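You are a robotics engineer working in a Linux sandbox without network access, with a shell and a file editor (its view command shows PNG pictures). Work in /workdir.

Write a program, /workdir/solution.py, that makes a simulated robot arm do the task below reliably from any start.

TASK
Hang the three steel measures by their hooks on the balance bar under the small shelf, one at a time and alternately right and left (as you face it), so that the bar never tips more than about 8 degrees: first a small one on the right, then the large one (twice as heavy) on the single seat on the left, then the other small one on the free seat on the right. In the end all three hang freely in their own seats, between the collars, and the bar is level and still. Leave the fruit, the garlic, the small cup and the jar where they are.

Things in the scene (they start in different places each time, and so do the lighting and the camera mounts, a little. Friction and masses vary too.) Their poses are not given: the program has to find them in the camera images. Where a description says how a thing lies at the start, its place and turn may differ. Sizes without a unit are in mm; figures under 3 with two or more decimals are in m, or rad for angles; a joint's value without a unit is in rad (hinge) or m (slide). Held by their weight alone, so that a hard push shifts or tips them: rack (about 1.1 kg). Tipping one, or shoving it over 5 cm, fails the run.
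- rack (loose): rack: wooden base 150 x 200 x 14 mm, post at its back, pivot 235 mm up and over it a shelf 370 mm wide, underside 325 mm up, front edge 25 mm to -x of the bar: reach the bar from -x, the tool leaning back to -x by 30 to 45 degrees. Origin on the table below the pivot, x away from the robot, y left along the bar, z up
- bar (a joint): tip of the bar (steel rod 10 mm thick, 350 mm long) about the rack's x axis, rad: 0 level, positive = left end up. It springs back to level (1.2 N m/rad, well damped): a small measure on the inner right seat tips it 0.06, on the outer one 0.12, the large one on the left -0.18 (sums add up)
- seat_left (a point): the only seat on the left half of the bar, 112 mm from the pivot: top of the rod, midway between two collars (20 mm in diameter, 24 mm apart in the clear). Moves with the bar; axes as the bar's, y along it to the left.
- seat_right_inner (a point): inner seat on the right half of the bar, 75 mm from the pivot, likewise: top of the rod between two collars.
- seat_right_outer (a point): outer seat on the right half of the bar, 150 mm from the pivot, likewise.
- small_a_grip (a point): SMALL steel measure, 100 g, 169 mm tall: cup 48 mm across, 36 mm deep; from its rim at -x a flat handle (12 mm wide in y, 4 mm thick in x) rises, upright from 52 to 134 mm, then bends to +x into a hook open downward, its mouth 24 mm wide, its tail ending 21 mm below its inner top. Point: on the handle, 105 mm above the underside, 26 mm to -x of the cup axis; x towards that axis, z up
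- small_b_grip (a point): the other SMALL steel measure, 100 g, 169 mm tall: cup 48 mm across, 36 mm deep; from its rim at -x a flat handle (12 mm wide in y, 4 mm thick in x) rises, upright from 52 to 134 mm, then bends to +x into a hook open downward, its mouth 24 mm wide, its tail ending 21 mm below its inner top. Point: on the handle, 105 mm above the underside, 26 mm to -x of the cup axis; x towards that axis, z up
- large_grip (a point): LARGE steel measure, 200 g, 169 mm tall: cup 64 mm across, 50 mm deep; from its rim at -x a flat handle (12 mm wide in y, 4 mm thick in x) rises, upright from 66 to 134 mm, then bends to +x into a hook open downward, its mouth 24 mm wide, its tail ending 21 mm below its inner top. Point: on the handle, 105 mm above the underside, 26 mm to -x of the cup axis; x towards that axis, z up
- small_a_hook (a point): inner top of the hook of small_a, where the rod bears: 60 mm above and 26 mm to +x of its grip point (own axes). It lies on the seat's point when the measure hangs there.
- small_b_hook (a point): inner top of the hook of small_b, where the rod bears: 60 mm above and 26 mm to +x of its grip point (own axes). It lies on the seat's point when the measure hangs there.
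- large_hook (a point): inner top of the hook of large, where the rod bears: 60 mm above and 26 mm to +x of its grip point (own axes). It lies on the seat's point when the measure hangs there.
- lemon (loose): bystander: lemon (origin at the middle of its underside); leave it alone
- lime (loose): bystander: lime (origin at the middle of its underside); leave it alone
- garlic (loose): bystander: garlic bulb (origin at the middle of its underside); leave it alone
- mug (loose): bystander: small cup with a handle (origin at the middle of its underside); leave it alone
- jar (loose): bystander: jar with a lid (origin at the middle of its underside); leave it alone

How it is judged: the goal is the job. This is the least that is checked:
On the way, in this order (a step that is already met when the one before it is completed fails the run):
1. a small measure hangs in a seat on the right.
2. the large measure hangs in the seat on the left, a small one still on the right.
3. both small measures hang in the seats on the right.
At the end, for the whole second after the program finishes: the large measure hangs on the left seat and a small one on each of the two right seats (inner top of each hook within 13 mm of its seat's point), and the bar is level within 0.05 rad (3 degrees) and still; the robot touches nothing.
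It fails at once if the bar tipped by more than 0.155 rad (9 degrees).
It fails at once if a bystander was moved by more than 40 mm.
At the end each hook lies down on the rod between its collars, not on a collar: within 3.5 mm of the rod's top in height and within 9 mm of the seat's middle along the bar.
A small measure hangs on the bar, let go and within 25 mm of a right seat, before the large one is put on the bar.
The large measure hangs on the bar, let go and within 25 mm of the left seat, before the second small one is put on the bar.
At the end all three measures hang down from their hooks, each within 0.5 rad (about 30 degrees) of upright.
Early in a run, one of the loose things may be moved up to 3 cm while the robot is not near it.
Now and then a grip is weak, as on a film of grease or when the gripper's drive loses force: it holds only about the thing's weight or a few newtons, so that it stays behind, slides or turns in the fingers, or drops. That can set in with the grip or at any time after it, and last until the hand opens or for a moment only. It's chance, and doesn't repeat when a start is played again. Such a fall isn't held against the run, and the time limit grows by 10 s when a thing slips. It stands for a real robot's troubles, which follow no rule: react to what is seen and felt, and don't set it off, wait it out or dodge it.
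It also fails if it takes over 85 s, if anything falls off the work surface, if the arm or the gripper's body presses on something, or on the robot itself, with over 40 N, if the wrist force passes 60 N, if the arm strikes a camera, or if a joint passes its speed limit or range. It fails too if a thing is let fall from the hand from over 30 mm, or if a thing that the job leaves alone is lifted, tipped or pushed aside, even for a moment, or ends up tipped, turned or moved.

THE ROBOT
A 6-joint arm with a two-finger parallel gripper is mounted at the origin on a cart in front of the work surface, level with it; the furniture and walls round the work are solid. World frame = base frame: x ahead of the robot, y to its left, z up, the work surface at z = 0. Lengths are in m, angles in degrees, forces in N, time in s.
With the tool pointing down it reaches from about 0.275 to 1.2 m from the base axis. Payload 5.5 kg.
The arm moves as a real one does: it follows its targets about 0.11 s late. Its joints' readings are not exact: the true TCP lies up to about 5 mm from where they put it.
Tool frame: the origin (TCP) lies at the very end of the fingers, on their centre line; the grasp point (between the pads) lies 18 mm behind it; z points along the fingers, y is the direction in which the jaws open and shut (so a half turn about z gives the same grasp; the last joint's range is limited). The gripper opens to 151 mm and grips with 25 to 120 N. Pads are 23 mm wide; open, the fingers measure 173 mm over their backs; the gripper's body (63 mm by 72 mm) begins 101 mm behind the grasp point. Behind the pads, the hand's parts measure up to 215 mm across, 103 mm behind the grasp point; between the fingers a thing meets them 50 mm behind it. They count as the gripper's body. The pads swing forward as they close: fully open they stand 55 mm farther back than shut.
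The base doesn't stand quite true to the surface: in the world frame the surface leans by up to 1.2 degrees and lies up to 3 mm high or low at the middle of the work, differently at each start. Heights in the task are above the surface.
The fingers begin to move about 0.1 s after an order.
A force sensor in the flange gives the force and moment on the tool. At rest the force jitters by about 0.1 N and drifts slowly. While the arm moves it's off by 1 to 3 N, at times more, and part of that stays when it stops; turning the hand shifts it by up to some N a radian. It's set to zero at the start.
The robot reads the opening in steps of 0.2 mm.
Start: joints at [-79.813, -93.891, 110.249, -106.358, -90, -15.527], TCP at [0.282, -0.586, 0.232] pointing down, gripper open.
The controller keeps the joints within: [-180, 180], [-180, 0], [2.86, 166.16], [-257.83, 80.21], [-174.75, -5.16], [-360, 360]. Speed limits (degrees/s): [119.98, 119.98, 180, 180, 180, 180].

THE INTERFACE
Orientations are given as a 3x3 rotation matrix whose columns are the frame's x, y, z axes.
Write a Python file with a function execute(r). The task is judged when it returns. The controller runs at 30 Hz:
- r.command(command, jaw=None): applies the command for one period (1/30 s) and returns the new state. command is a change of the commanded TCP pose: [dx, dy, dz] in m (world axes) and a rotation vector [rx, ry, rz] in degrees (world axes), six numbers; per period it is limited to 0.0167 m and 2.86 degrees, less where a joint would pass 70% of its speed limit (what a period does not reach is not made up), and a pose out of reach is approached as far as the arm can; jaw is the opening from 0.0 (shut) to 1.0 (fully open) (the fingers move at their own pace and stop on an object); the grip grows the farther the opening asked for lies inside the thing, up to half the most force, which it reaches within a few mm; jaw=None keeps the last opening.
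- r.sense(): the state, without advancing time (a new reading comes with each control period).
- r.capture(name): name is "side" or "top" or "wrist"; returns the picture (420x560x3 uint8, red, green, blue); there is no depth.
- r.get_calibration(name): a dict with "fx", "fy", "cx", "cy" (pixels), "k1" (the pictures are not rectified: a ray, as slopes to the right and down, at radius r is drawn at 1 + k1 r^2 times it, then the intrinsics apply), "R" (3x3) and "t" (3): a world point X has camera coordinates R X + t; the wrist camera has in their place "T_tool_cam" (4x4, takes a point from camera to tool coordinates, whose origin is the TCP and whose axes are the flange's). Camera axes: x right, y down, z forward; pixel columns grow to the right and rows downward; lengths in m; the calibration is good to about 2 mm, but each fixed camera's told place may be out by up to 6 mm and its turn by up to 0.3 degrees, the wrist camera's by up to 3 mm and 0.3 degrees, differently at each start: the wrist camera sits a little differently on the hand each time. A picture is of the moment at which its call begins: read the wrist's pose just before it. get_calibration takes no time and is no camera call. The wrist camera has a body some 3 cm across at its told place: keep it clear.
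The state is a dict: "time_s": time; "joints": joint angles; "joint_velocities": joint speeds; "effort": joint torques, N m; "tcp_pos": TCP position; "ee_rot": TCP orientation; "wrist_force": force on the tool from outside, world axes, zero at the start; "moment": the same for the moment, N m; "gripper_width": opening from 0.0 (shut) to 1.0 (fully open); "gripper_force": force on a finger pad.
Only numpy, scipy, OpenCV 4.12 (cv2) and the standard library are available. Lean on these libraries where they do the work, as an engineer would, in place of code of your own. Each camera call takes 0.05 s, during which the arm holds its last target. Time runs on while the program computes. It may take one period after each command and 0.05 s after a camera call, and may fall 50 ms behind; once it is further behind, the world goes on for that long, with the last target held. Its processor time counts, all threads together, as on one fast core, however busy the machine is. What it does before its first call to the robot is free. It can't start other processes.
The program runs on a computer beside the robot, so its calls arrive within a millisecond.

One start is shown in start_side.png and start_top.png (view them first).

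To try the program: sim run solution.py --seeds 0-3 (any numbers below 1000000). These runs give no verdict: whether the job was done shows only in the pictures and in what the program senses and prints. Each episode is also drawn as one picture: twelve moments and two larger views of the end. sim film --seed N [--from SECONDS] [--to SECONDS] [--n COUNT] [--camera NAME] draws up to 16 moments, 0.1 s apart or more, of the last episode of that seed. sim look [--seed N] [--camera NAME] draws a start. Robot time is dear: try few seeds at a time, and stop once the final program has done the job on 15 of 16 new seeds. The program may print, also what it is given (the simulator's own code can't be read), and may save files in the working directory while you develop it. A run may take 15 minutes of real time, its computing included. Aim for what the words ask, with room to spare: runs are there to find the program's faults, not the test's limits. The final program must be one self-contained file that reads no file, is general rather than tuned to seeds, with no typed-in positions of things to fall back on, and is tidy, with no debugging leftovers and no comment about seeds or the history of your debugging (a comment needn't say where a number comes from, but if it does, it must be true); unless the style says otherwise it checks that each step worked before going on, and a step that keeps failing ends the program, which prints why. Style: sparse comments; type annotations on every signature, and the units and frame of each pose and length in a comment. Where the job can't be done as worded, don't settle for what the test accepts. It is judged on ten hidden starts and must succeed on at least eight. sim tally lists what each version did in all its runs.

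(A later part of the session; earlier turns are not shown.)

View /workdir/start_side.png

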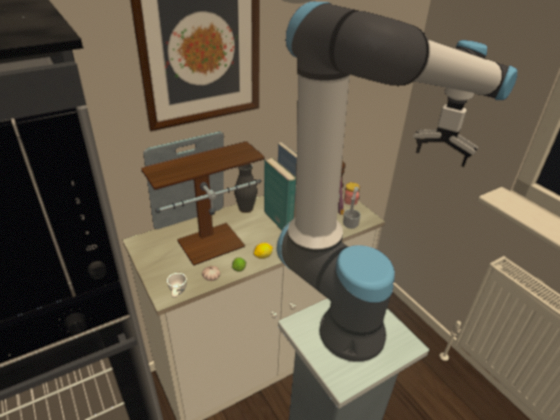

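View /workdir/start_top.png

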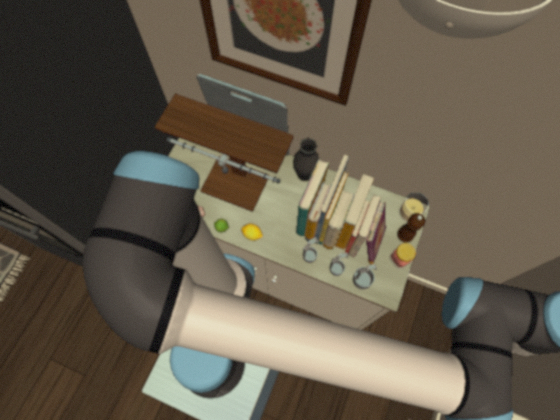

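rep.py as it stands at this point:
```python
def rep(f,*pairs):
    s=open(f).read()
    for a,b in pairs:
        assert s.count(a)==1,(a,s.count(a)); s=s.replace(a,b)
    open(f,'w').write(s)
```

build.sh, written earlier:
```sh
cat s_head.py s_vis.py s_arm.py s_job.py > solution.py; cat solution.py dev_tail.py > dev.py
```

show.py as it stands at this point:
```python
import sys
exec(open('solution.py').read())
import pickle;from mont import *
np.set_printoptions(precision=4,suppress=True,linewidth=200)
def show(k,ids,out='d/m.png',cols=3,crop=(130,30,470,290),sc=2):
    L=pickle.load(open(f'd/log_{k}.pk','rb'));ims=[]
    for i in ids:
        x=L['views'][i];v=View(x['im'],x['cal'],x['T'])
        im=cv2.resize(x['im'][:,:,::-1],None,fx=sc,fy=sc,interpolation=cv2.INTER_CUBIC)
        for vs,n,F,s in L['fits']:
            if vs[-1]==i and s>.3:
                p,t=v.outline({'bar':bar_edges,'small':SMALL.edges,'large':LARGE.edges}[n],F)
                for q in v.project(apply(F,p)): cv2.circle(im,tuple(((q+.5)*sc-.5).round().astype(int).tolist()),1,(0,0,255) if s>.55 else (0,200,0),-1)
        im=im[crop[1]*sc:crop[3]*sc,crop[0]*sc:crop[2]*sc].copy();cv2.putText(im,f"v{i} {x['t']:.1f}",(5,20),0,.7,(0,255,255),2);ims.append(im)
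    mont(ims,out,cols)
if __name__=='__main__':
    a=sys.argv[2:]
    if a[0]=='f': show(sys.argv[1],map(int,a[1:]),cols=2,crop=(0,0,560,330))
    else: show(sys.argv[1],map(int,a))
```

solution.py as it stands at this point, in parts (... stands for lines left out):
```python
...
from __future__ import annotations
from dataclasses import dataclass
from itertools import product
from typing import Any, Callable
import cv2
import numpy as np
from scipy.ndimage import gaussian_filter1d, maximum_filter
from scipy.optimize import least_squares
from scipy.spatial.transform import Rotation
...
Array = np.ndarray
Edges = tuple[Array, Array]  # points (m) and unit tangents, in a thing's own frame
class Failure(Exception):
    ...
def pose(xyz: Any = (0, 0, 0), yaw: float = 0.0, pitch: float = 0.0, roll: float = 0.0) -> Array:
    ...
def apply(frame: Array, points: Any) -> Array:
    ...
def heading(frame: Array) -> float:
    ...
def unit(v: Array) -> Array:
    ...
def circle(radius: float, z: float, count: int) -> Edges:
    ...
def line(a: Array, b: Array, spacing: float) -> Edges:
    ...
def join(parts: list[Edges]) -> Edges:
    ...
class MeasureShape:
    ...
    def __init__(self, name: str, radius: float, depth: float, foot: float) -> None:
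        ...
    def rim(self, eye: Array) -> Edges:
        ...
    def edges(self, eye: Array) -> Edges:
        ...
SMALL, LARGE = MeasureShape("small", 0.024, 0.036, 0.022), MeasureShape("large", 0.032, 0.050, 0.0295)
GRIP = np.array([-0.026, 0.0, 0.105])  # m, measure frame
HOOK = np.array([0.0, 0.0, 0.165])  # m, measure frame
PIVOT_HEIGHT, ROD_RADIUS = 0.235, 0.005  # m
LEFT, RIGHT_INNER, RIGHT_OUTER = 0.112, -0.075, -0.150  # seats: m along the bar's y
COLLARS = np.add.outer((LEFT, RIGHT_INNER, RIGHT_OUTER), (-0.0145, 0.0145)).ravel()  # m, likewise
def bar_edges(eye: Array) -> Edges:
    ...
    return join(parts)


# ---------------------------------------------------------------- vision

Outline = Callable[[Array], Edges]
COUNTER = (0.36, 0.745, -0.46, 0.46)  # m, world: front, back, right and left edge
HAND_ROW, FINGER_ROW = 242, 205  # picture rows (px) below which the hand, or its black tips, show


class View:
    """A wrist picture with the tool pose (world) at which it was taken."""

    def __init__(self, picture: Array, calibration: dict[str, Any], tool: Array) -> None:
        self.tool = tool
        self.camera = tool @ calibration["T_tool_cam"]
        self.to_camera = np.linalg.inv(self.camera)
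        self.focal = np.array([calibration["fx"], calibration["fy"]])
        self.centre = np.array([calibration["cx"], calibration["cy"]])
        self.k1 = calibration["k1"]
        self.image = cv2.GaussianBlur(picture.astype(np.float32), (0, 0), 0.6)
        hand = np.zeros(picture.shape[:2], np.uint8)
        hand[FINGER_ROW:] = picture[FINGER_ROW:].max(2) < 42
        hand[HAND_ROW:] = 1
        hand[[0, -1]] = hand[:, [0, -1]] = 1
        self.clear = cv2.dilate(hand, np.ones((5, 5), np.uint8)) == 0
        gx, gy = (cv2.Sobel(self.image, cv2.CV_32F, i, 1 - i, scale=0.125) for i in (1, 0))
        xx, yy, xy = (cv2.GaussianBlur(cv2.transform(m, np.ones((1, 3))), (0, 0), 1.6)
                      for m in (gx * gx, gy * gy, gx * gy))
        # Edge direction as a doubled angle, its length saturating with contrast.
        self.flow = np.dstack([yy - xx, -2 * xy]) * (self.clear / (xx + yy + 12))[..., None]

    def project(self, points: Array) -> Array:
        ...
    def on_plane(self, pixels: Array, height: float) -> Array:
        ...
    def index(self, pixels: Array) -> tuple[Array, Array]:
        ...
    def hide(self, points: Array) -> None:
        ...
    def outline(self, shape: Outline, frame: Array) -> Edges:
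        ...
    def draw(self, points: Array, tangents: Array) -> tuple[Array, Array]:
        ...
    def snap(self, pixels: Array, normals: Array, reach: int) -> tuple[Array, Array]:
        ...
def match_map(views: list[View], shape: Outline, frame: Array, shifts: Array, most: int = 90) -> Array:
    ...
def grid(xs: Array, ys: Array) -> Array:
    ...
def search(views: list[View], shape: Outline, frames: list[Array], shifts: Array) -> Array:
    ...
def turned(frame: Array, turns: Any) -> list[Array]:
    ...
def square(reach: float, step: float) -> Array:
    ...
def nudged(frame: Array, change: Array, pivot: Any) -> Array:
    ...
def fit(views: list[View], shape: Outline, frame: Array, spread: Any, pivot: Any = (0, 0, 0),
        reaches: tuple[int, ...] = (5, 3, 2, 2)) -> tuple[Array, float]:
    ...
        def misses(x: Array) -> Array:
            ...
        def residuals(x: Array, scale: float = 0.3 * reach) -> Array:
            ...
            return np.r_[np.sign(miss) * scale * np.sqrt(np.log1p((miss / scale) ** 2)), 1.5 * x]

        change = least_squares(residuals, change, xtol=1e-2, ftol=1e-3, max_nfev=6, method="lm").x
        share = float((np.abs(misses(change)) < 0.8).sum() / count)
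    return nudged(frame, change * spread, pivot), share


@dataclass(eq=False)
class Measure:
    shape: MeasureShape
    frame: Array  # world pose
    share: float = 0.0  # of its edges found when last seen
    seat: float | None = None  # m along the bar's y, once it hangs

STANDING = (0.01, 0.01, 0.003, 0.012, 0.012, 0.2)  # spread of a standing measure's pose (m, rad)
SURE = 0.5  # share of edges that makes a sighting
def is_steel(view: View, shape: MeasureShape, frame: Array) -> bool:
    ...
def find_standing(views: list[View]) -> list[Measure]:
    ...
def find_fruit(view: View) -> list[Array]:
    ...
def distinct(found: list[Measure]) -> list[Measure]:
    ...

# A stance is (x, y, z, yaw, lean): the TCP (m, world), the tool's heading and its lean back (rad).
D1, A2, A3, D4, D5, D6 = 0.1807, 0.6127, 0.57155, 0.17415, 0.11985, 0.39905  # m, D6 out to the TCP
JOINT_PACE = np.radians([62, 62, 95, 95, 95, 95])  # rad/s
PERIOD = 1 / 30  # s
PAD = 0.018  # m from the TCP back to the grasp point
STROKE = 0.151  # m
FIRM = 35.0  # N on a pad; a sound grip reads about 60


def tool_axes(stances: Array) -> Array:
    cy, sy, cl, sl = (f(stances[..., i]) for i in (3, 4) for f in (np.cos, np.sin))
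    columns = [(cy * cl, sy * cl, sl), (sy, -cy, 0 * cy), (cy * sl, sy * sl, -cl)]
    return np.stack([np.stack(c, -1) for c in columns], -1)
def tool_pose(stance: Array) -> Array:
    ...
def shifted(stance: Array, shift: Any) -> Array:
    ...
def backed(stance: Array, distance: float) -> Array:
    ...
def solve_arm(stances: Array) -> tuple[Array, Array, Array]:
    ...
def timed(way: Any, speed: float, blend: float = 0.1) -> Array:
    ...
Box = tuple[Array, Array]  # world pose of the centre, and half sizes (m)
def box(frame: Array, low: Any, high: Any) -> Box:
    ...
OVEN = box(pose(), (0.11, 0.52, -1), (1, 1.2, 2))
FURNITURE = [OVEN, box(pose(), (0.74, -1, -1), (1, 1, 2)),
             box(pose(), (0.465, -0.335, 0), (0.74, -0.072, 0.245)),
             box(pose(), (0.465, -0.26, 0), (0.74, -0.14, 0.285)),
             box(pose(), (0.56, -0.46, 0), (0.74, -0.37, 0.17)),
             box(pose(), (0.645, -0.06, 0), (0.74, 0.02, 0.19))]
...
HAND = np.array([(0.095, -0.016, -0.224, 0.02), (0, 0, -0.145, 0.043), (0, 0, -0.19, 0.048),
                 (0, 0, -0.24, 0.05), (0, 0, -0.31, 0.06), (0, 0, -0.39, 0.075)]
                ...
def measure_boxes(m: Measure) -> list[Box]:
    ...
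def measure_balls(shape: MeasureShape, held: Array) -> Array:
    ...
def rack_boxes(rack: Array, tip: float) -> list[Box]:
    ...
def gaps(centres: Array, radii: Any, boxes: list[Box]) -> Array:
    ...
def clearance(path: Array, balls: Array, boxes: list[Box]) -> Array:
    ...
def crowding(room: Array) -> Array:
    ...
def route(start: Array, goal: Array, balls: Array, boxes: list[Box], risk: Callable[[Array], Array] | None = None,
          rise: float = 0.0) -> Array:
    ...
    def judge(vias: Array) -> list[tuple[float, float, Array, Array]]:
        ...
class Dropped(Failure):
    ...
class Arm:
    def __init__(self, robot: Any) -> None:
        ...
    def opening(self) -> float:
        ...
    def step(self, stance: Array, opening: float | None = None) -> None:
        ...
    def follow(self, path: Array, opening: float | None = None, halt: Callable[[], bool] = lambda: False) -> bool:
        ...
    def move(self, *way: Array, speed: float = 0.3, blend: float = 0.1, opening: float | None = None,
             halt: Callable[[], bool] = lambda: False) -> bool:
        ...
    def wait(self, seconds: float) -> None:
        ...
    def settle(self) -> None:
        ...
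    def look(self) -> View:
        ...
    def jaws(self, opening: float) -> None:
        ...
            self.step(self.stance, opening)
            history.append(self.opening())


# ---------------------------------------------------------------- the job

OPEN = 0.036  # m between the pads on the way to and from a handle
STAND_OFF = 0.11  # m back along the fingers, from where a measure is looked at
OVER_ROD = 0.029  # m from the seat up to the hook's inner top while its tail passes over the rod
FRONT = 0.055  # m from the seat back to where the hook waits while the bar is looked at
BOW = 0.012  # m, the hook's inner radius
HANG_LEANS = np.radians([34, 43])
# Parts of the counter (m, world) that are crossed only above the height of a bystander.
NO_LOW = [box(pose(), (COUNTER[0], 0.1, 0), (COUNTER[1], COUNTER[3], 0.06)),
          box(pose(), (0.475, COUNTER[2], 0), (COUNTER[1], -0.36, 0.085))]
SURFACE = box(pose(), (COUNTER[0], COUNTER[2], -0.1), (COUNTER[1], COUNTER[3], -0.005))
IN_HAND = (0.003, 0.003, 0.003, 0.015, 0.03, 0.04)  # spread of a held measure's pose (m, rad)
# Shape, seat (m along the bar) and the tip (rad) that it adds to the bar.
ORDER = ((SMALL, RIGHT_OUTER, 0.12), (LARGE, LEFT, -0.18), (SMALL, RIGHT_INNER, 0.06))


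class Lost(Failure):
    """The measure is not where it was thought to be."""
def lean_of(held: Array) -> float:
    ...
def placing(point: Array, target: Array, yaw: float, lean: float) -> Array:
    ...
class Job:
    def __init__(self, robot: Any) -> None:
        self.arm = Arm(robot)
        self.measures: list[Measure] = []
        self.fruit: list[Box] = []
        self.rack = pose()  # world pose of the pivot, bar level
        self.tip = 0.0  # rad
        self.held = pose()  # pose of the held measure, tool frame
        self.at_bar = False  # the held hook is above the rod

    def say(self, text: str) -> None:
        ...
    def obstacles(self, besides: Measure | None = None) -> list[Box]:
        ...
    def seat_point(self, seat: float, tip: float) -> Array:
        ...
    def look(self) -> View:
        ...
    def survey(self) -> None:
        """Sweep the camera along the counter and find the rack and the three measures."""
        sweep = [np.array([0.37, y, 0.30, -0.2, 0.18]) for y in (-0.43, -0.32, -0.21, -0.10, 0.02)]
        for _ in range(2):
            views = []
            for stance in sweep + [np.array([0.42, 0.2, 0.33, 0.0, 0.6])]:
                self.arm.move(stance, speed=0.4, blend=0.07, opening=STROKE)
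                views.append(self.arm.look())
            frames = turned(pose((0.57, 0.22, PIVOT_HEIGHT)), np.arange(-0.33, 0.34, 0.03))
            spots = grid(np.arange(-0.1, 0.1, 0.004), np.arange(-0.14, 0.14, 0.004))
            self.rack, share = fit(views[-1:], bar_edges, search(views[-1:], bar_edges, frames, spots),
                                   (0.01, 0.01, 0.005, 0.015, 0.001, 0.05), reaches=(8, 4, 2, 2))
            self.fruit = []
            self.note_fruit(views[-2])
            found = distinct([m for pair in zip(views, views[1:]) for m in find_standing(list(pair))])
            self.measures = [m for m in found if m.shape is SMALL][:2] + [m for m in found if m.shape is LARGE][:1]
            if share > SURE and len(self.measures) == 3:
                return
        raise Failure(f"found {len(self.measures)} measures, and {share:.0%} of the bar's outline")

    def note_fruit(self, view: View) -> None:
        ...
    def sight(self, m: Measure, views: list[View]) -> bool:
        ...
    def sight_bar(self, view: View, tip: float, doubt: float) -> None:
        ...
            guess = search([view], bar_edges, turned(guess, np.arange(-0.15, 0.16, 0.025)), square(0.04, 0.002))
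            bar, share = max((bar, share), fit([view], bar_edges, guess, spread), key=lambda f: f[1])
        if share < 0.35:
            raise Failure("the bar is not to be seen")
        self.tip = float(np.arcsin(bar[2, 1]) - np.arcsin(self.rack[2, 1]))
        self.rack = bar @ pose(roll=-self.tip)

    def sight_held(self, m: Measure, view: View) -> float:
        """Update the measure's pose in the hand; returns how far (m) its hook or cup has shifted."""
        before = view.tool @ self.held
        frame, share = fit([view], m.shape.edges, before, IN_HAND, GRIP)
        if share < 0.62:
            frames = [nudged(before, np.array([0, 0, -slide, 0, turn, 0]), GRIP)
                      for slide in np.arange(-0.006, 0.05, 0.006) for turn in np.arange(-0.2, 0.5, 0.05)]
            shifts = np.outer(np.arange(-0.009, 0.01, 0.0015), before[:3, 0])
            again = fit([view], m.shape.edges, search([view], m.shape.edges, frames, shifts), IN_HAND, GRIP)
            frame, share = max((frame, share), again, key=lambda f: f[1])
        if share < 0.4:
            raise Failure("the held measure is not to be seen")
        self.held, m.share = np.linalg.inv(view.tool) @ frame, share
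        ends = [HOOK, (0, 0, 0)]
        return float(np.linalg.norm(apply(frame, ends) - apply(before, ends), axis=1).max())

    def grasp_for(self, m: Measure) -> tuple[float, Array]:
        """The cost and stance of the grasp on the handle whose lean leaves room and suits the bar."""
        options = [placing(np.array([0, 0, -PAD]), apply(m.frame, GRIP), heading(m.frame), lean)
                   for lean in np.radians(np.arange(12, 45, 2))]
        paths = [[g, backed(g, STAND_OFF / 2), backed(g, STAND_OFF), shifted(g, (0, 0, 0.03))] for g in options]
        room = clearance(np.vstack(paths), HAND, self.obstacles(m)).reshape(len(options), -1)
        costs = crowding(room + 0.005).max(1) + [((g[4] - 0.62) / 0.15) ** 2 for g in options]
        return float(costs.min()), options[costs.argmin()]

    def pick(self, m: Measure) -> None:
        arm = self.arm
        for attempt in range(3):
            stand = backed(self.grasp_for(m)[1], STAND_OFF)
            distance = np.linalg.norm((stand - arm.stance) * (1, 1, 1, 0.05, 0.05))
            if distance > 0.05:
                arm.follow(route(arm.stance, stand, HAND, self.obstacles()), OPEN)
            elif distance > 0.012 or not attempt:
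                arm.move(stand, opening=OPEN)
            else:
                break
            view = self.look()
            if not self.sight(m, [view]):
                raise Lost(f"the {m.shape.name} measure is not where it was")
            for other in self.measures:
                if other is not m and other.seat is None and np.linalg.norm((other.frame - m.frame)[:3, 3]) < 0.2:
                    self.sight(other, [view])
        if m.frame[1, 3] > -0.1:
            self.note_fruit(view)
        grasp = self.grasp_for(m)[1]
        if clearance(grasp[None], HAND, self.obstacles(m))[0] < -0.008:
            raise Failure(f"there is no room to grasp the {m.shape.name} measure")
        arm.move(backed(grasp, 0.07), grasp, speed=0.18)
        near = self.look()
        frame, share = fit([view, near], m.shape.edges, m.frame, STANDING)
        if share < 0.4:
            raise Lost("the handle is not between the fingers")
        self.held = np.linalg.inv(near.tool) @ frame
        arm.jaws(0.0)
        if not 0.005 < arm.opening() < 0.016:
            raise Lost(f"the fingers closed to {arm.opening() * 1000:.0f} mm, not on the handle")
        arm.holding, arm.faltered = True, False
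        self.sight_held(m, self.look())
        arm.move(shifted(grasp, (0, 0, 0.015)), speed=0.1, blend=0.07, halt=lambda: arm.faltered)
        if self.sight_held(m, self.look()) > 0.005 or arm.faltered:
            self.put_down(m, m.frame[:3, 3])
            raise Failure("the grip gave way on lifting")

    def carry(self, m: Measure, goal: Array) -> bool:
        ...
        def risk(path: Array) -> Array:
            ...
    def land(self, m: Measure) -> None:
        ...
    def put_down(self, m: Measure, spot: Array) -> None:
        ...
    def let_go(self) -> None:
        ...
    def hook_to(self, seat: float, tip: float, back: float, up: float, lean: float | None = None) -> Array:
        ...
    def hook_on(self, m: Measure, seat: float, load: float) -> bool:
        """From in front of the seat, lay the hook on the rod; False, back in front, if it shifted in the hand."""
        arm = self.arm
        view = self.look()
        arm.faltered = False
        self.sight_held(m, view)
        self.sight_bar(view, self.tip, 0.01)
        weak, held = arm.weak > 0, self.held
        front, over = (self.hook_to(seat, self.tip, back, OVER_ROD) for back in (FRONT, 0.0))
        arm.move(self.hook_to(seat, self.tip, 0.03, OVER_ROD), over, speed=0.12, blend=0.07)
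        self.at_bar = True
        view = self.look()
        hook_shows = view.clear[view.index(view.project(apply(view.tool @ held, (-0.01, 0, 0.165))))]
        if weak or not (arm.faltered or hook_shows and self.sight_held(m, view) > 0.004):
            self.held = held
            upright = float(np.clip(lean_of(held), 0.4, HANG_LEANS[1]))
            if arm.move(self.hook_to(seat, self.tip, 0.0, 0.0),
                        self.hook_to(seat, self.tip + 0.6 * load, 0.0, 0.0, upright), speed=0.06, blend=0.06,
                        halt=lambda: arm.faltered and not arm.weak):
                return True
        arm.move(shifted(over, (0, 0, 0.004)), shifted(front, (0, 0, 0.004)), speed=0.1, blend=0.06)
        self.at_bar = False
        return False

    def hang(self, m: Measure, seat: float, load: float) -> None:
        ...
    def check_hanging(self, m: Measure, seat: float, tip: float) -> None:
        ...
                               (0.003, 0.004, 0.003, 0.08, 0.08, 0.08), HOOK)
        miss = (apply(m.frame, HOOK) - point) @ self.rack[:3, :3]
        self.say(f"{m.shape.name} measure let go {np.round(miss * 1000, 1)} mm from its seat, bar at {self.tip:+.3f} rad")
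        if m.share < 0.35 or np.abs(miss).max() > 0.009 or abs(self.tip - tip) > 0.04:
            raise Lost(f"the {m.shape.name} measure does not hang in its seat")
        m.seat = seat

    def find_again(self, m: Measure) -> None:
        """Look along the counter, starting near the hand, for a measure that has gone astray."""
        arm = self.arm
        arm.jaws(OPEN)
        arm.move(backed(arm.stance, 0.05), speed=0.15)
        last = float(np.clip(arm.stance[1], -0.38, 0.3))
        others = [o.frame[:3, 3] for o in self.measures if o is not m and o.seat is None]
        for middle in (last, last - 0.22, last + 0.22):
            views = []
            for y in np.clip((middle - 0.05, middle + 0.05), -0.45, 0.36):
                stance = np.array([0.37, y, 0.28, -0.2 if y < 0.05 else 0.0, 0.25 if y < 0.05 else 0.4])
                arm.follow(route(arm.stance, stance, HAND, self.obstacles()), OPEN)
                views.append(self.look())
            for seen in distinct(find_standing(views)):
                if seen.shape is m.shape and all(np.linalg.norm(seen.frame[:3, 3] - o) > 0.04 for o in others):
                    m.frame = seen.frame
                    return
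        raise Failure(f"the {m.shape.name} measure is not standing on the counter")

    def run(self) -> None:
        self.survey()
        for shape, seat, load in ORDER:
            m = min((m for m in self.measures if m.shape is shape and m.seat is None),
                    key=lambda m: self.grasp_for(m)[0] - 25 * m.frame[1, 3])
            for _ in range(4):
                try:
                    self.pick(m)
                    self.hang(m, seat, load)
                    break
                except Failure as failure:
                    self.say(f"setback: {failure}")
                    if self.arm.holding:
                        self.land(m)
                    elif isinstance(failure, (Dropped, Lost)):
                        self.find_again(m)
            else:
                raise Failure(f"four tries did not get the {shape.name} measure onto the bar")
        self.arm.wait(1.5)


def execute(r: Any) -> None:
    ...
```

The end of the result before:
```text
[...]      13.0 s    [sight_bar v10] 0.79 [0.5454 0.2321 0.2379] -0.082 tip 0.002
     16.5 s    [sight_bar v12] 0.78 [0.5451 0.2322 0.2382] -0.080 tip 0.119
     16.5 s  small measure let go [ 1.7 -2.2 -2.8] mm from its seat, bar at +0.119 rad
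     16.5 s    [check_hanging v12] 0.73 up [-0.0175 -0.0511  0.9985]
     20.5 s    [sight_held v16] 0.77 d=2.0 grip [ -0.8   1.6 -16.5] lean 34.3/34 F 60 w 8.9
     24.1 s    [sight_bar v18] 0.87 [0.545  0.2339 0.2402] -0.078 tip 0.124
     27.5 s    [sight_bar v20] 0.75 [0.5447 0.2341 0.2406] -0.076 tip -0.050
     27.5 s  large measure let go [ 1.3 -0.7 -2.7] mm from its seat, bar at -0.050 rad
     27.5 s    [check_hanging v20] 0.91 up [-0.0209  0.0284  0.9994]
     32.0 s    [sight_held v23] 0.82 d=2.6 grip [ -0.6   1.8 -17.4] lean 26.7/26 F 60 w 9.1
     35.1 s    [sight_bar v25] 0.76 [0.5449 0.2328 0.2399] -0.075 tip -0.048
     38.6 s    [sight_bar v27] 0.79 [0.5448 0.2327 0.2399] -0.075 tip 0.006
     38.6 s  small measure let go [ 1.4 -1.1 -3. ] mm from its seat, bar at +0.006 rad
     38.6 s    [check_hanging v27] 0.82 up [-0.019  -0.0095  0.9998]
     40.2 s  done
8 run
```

```bash
cd /workdir; python3 - <<'E'
from show import *
show(213800,[23,24,25,26],'d/a.png',4,(230,110,380,270),3);show(198355,[29,30,31,32],'d/b.png',4,(230,110,380,270),3);show(213800,[7,8,9,10],'d/c.png',4,(230,110,380,270),3)
mont(['d/a.png','d/b.png','d/c.png'],'d/m.png',1)
E
grep -A45 'log 213800' d/out.txt | grep sight_held; grep -A55 'log 198355' d/out.txt | grep sight_held | tail -12
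```

View /workdir/d/m.png

```text
     11.9 s    [sight_held v8] 0.71 d=4.7 grip [  0.    1.3 -18.3] lean 34.5/34 F 60 w 9.1
     12.7 s    [sight_held v9] 0.75 d=1.8 grip [  0.6   1.2 -20. ] lean 34.7/34 F 60 w 9.1
     14.2 s    [sight_held v10] 0.74 d=1.0 grip [ -0.2   1.2 -19.3] lean 34.4/35 F 60 w 9.1
     15.2 s    [sight_held v11] 0.72 d=0.5 grip [  0.    1.2 -19.3] lean 34.7/34 F 60 w 9.1
     21.0 s    [sight_held v15] 0.81 d=1.9 grip [ -0.8   1.5 -17.6] lean 20.2/20 F 60 w 9.1
     21.7 s    [sight_held v16] 0.82 d=0.5 grip [ -0.8   1.4 -17.7] lean 20.3/20 F 60 w 9.1
     24.4 s    [sight_held v17] 0.82 d=0.7 grip [ -0.3   1.3 -18.2] lean 20.6/34 F 60 w 9.1
     25.3 s    [sight_held v18] 0.75 d=0.6 grip [ -0.4   1.2 -18.5] lean 20.3/34 F 60 w 9.1
     32.6 s    [sight_held v22] 0.71 d=1.9 grip [ -1.    1.6 -17.2] lean 18.2/18 F 60 w 9.1
     33.3 s    [sight_held v23] 0.69 d=0.3 grip [ -0.9   1.7 -17.2] lean 18.3/18 F 60 w 9.1
     35.7 s    [sight_held v24] 0.64 d=1.3 grip [ -0.5   1.2 -18.4] lean 18.4/34 F 60 w 9.1
     36.7 s    [sight_held v25] 0.65 d=12.5 grip [ 10.9   2.9 -21.5] lean 19.4/34 F 60 w 9.1
     37.9 s    [sight_held v26] 0.57 d=18.2 grip [-1.5  4.3 -9. ] lean 16.5/34 F 60 w 9.1
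     39.0 s    [sight_held v27] 0.69 d=1.0 grip [-2.1  4.6 -9.3] lean 16.4/34 F 60 w 9.1
     12.4 s    [sight_held v8] 0.85 d=1.6 grip [ -0.6  -1.7 -15.3] lean 30.9/30 F 61 w 8.9
     13.1 s    [sight_held v9] 0.82 d=0.4 grip [ -0.8  -2.3 -15.1] lean 30.9/30 F 60 w 8.9
     14.8 s    [sight_held v10] 0.86 d=0.6 grip [ -0.6  -2.2 -14.9] lean 31.1/34 F 60 w 8.9
     15.8 s    [sight_held v11] 0.73 d=1.3 grip [ -0.9  -2.5 -15.7] lean 30.7/34 F 60 w 8.9
     35.0 s    [sight_held v23] 0.83 d=1.3 grip [ -0.7  -1.1 -17.2] lean 17.0/16 F 61 w 9.1
     35.4 s    [sight_held v24] 0.84 d=4.3 grip [ -1.3  -1.5 -17.1] lean 18.8/16 F 14 w 11.3
     39.6 s    [sight_held v27] 0.80 d=1.4 grip [ -1.1  -0.9 -16.5] lean 15.0/14 F 61 w 9.1
     40.2 s    [sight_held v28] 0.86 d=0.3 grip [ -1.2  -0.8 -16.4] lean 15.1/14 F 60 w 9.1
     42.4 s    [sight_held v29] 0.80 d=1.2 grip [ -0.8  -1.  -17.3] lean 15.0/34 F 60 w 9.1
     43.3 s    [sight_held v30] 0.80 d=9.1 grip [  4.   -0.5 -22.6] lean 19.7/34 F 60 w 9.1
     44.5 s    [sight_held v31] 0.83 d=10.8 grip [ -1.5  -1.1 -14.6] lean 14.8/34 F 60 w 9.1
     45.6 s    [sight_held v32] 0.66 d=9.6 grip [ -0.7  -0.4 -15.3] lean 20.2/34 F 60 w 9.1
     46.8 s    [sight_held v33] 0.83 d=9.6 grip [ -2.   -1.2 -12.4] lean 14.9/34 F 60 w 9.1
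     47.9 s    [sight_held v34] 0.73 d=0.6 grip [ -2.   -1.2 -12.8] lean 15.1/34 F 60 w 9.1
     12.2 s    [sight_held v8] 0.79 d=1.3 grip [ -0.9   0.8 -15.4] lean 19.6/20 F 60 w 9.1
     12.8 s    [sight_held v9] 0.83 d=10.4 grip [  0.5   0.9 -20.7] lean 24.6/20 F 34 w 10.2
```

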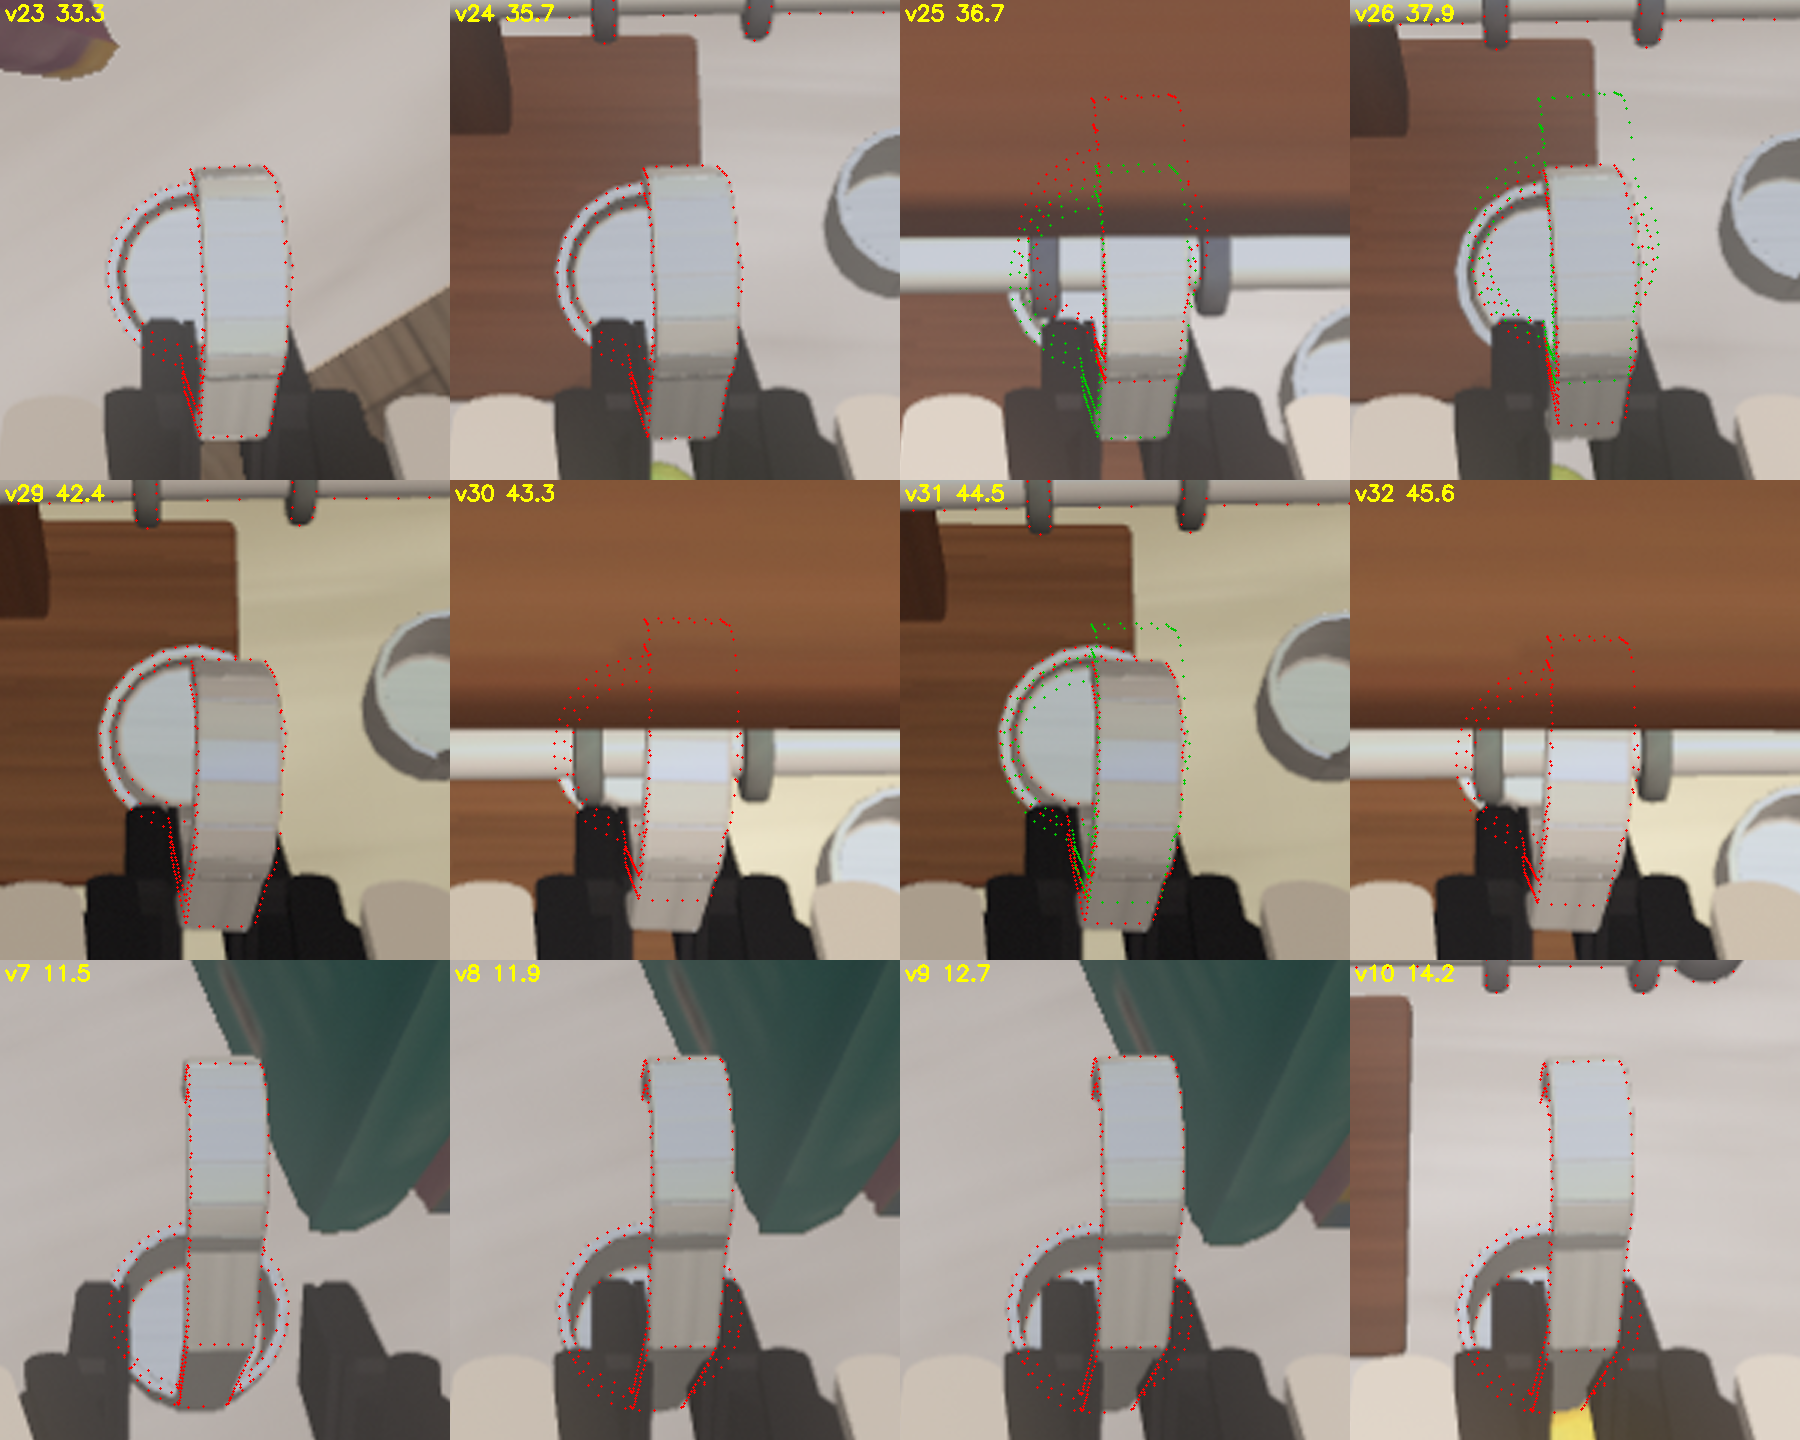

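```bash
cd /workdir; python3 - <<'E'
from rep import rep
rep('s_vis.py',
('''        hand[FINGER_ROW:] = picture[FINGER_ROW:].max(2) < 42
        hand[HAND_ROW:] = 1
''','''        hand[FINGER_ROW:] = picture[FINGER_ROW:].max(2) < 80
        self.slot = round(self.project(apply(tool, (0.02, 0, -0.04)))[0])  # column (px) between the fingers
        hand[HAND_ROW:, :self.slot - 22] = hand[HAND_ROW:, self.slot + 22:] = hand[SLOT_ROW:] = 1
'''),
("HAND_ROW, FINGER_ROW = 242, 205  # picture rows (px) below which the hand, or its black tips, show",
 "# Picture rows (px) at which the black fingertips begin, the links begin, and the slot between them ends.\nFINGER_ROW, HAND_ROW, SLOT_ROW = 205, 242, 266"),
('''@dataclass(eq=False)''','''def creep(before: View, after: View) -> int:
    """How far (px) the handle between the fingers has moved along the picture from one view to the next."""
    strips = [np.diff(v.image[FINGER_ROW - 22:SLOT_ROW + 12, v.slot - 4:v.slot + 5].mean((1, 2)))[:, None]
              for v in (before, after)]
    likeness = cv2.matchTemplate(strips[0], strips[1][12:-12], cv2.TM_CCORR_NORMED)[:, 0]
    return 0 if likeness[10:15].max() > 0.8 * likeness.max() > 0.25 else max(3, abs(int(likeness.argmax()) - 12))


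@dataclass(eq=False)'''))
rep('s_arm.py',("FIRM = 35.0","FIRM = 50.0"))
s=open('s_job.py').read()
a=s.index('    def sight_held');b=s.index('    def grasp_for')
s=s[:a]+'''    def sight_held(self, m: Measure, view: View) -> float:
        """Update the measure's pose in the hand; returns how far (m) hook or cup has shifted since the grasp."""
        grasped = view.tool @ self.grasped
        frame, share = fit([view], m.shape.edges, grasped, IN_HAND, GRIP)
        if share < 0.75:
            frames = [nudged(grasped, np.array([0, 0, -slide, 0, turn, 0]), GRIP)
                      for slide in np.arange(0, 0.045, 0.005) for turn in np.arange(-0.12, 0.45, 0.04)]
            shifts = np.outer(np.arange(-0.009, 0.01, 0.0015), grasped[:3, 0])
            again = fit([view], m.shape.edges, search([view], m.shape.edges, frames, shifts), IN_HAND, GRIP)
            if again[1] > share + 0.05:
                frame, share = again
        if share < 0.4:
            raise Failure("the held measure is not to be seen")
        self.held, m.share = np.linalg.inv(view.tool) @ frame, share
        ends = [HOOK, (0, 0, 0)]
        return float(np.linalg.norm(apply(frame, ends) - apply(grasped, ends), axis=1).max())

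'''+s[b:]
open('s_job.py','w').write(s)
rep('s_job.py',
("IN_HAND = (0.003, 0.003, 0.003, 0.015, 0.03, 0.04)  # spread of a held measure's pose (m, rad)",
 "# Spreads (m, rad) of a measure's pose as the fingers close on it, and from then on.\nCLOSING, IN_HAND = (0.002, 0.004, 0.0012, 0.015, 0.015, 0.05), (0.003, 0.001, 0.0015, 0.005, 0.03, 0.015)"),
("        self.held = pose()  # pose of the held measure, tool frame","        self.grasped = self.held = pose()  # pose of the held measure (tool frame) at the grasp, and now"),
("        self.held = np.linalg.inv(near.tool) @ frame\n",""),
('''        self.sight_held(m, self.look())
        arm.move(shifted(grasp''','''        view = self.look()
        frame = fit([view], m.shape.edges, frame, CLOSING, GRIP, (8, 5, 3, 2, 2))[0]
        self.grasped = self.held = np.linalg.inv(view.tool) @ frame
        arm.move(shifted(grasp'''),
("weak, held = arm.weak > 0, self.held","weak = arm.weak > 0"),
('''        view = self.look()
        hook_shows = view.clear[view.index(view.project(apply(view.tool @ held, (-0.01, 0, 0.165))))]
        if weak or not (arm.faltered or hook_shows and self.sight_held(m, view) > 0.004):
            self.held = held
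            upright = float(np.clip(lean_of(held)''','''        if creep(view, self.look()) <= (8 if weak else 0) and (weak or not arm.faltered):
            upright = float(np.clip(lean_of(self.held)'''),
("        self.arm.wait(1.5)\n","        self.check_level()\n"),
("    def find_again(",'''    def check_level(self) -> None:
        """From in front of the rack, watch the whole bar until it is still."""
        arm = self.arm
        arm.follow(route(arm.stance, self.rack_stance, HAND, self.obstacles()))
        tips = []
        while len(tips) < 3 or (np.ptp(tips[-3:]) > 0.006 and len(tips) < 10):
            arm.wait(0.4)
            self.rack = self.rack @ pose(roll=self.slope - np.arcsin(self.rack[2, 1]))
            self.sight_bar(self.look(), self.tip, 0.03)
            tips.append(self.tip)
        self.say(f"the bar stands at {self.tip:+.3f} rad, within {np.ptp(tips[-3:]):.3f}")
        if abs(self.tip) > 0.05:
            raise Failure("the bar is not level")

    def find_again('''),
("            self.rack = self.rack @ pose(roll=self.slope - np.arcsin(self.rack[2, 1]))\n",""),
("self.rack_stance","RACK_VIEW"),
("sweep + [np.array([0.42, 0.2, 0.33, 0.0, 0.6])]","sweep + [RACK_VIEW]"),
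("STAND_OFF = 0.11 ","RACK_VIEW = np.array([0.41, 0.22, 0.33, 0.0, 0.6])  # stance from which the rack's half of the counter shows\nSTAND_OFF = 0.11 "),
)
E
sh build.sh; cat > t7.py <<'E'
exec(open('solution.py').read())
import pickle,glob,re
txt=open('d/out.txt').read()
for blk in txt.split('log ')[1:]:
    k=blk.split()[0];L=pickle.load(open(f'd/log_{k}.pk','rb'));V=lambda i:View(L['views'][i]['im'],L['views'][i]['cal'],L['views'][i]['T'])
    ids=[int(x) for x in re.findall(r'sight_bar v(\d+)',blk) if f'sight_held v{x}]' in blk]
    print(k,[(creep(V(i),V(i+1)),creep(V(i-1),V(i))) for i in ids])
E
python3 t7.py
```

```text
234956 [(0, 0), (0, 0), (3, 6)]
202889 [(0, 0), (0, 0), (0, 0)]
190973 [(0, 0), (0, 0), (0, 0)]
213800 [(0, 0), (3, 0), (8, 8), (9, 7)]
198355 [(0, 0), (0, 0), (0, 0), (0, 0), (0, 0)]
211814 [(0, 0), (0, 0), (0, 0)]
225974 [(0, 0), (0, 0), (0, 4)]
220215 [(0, 0), (0, 0), (0, 0)]
```

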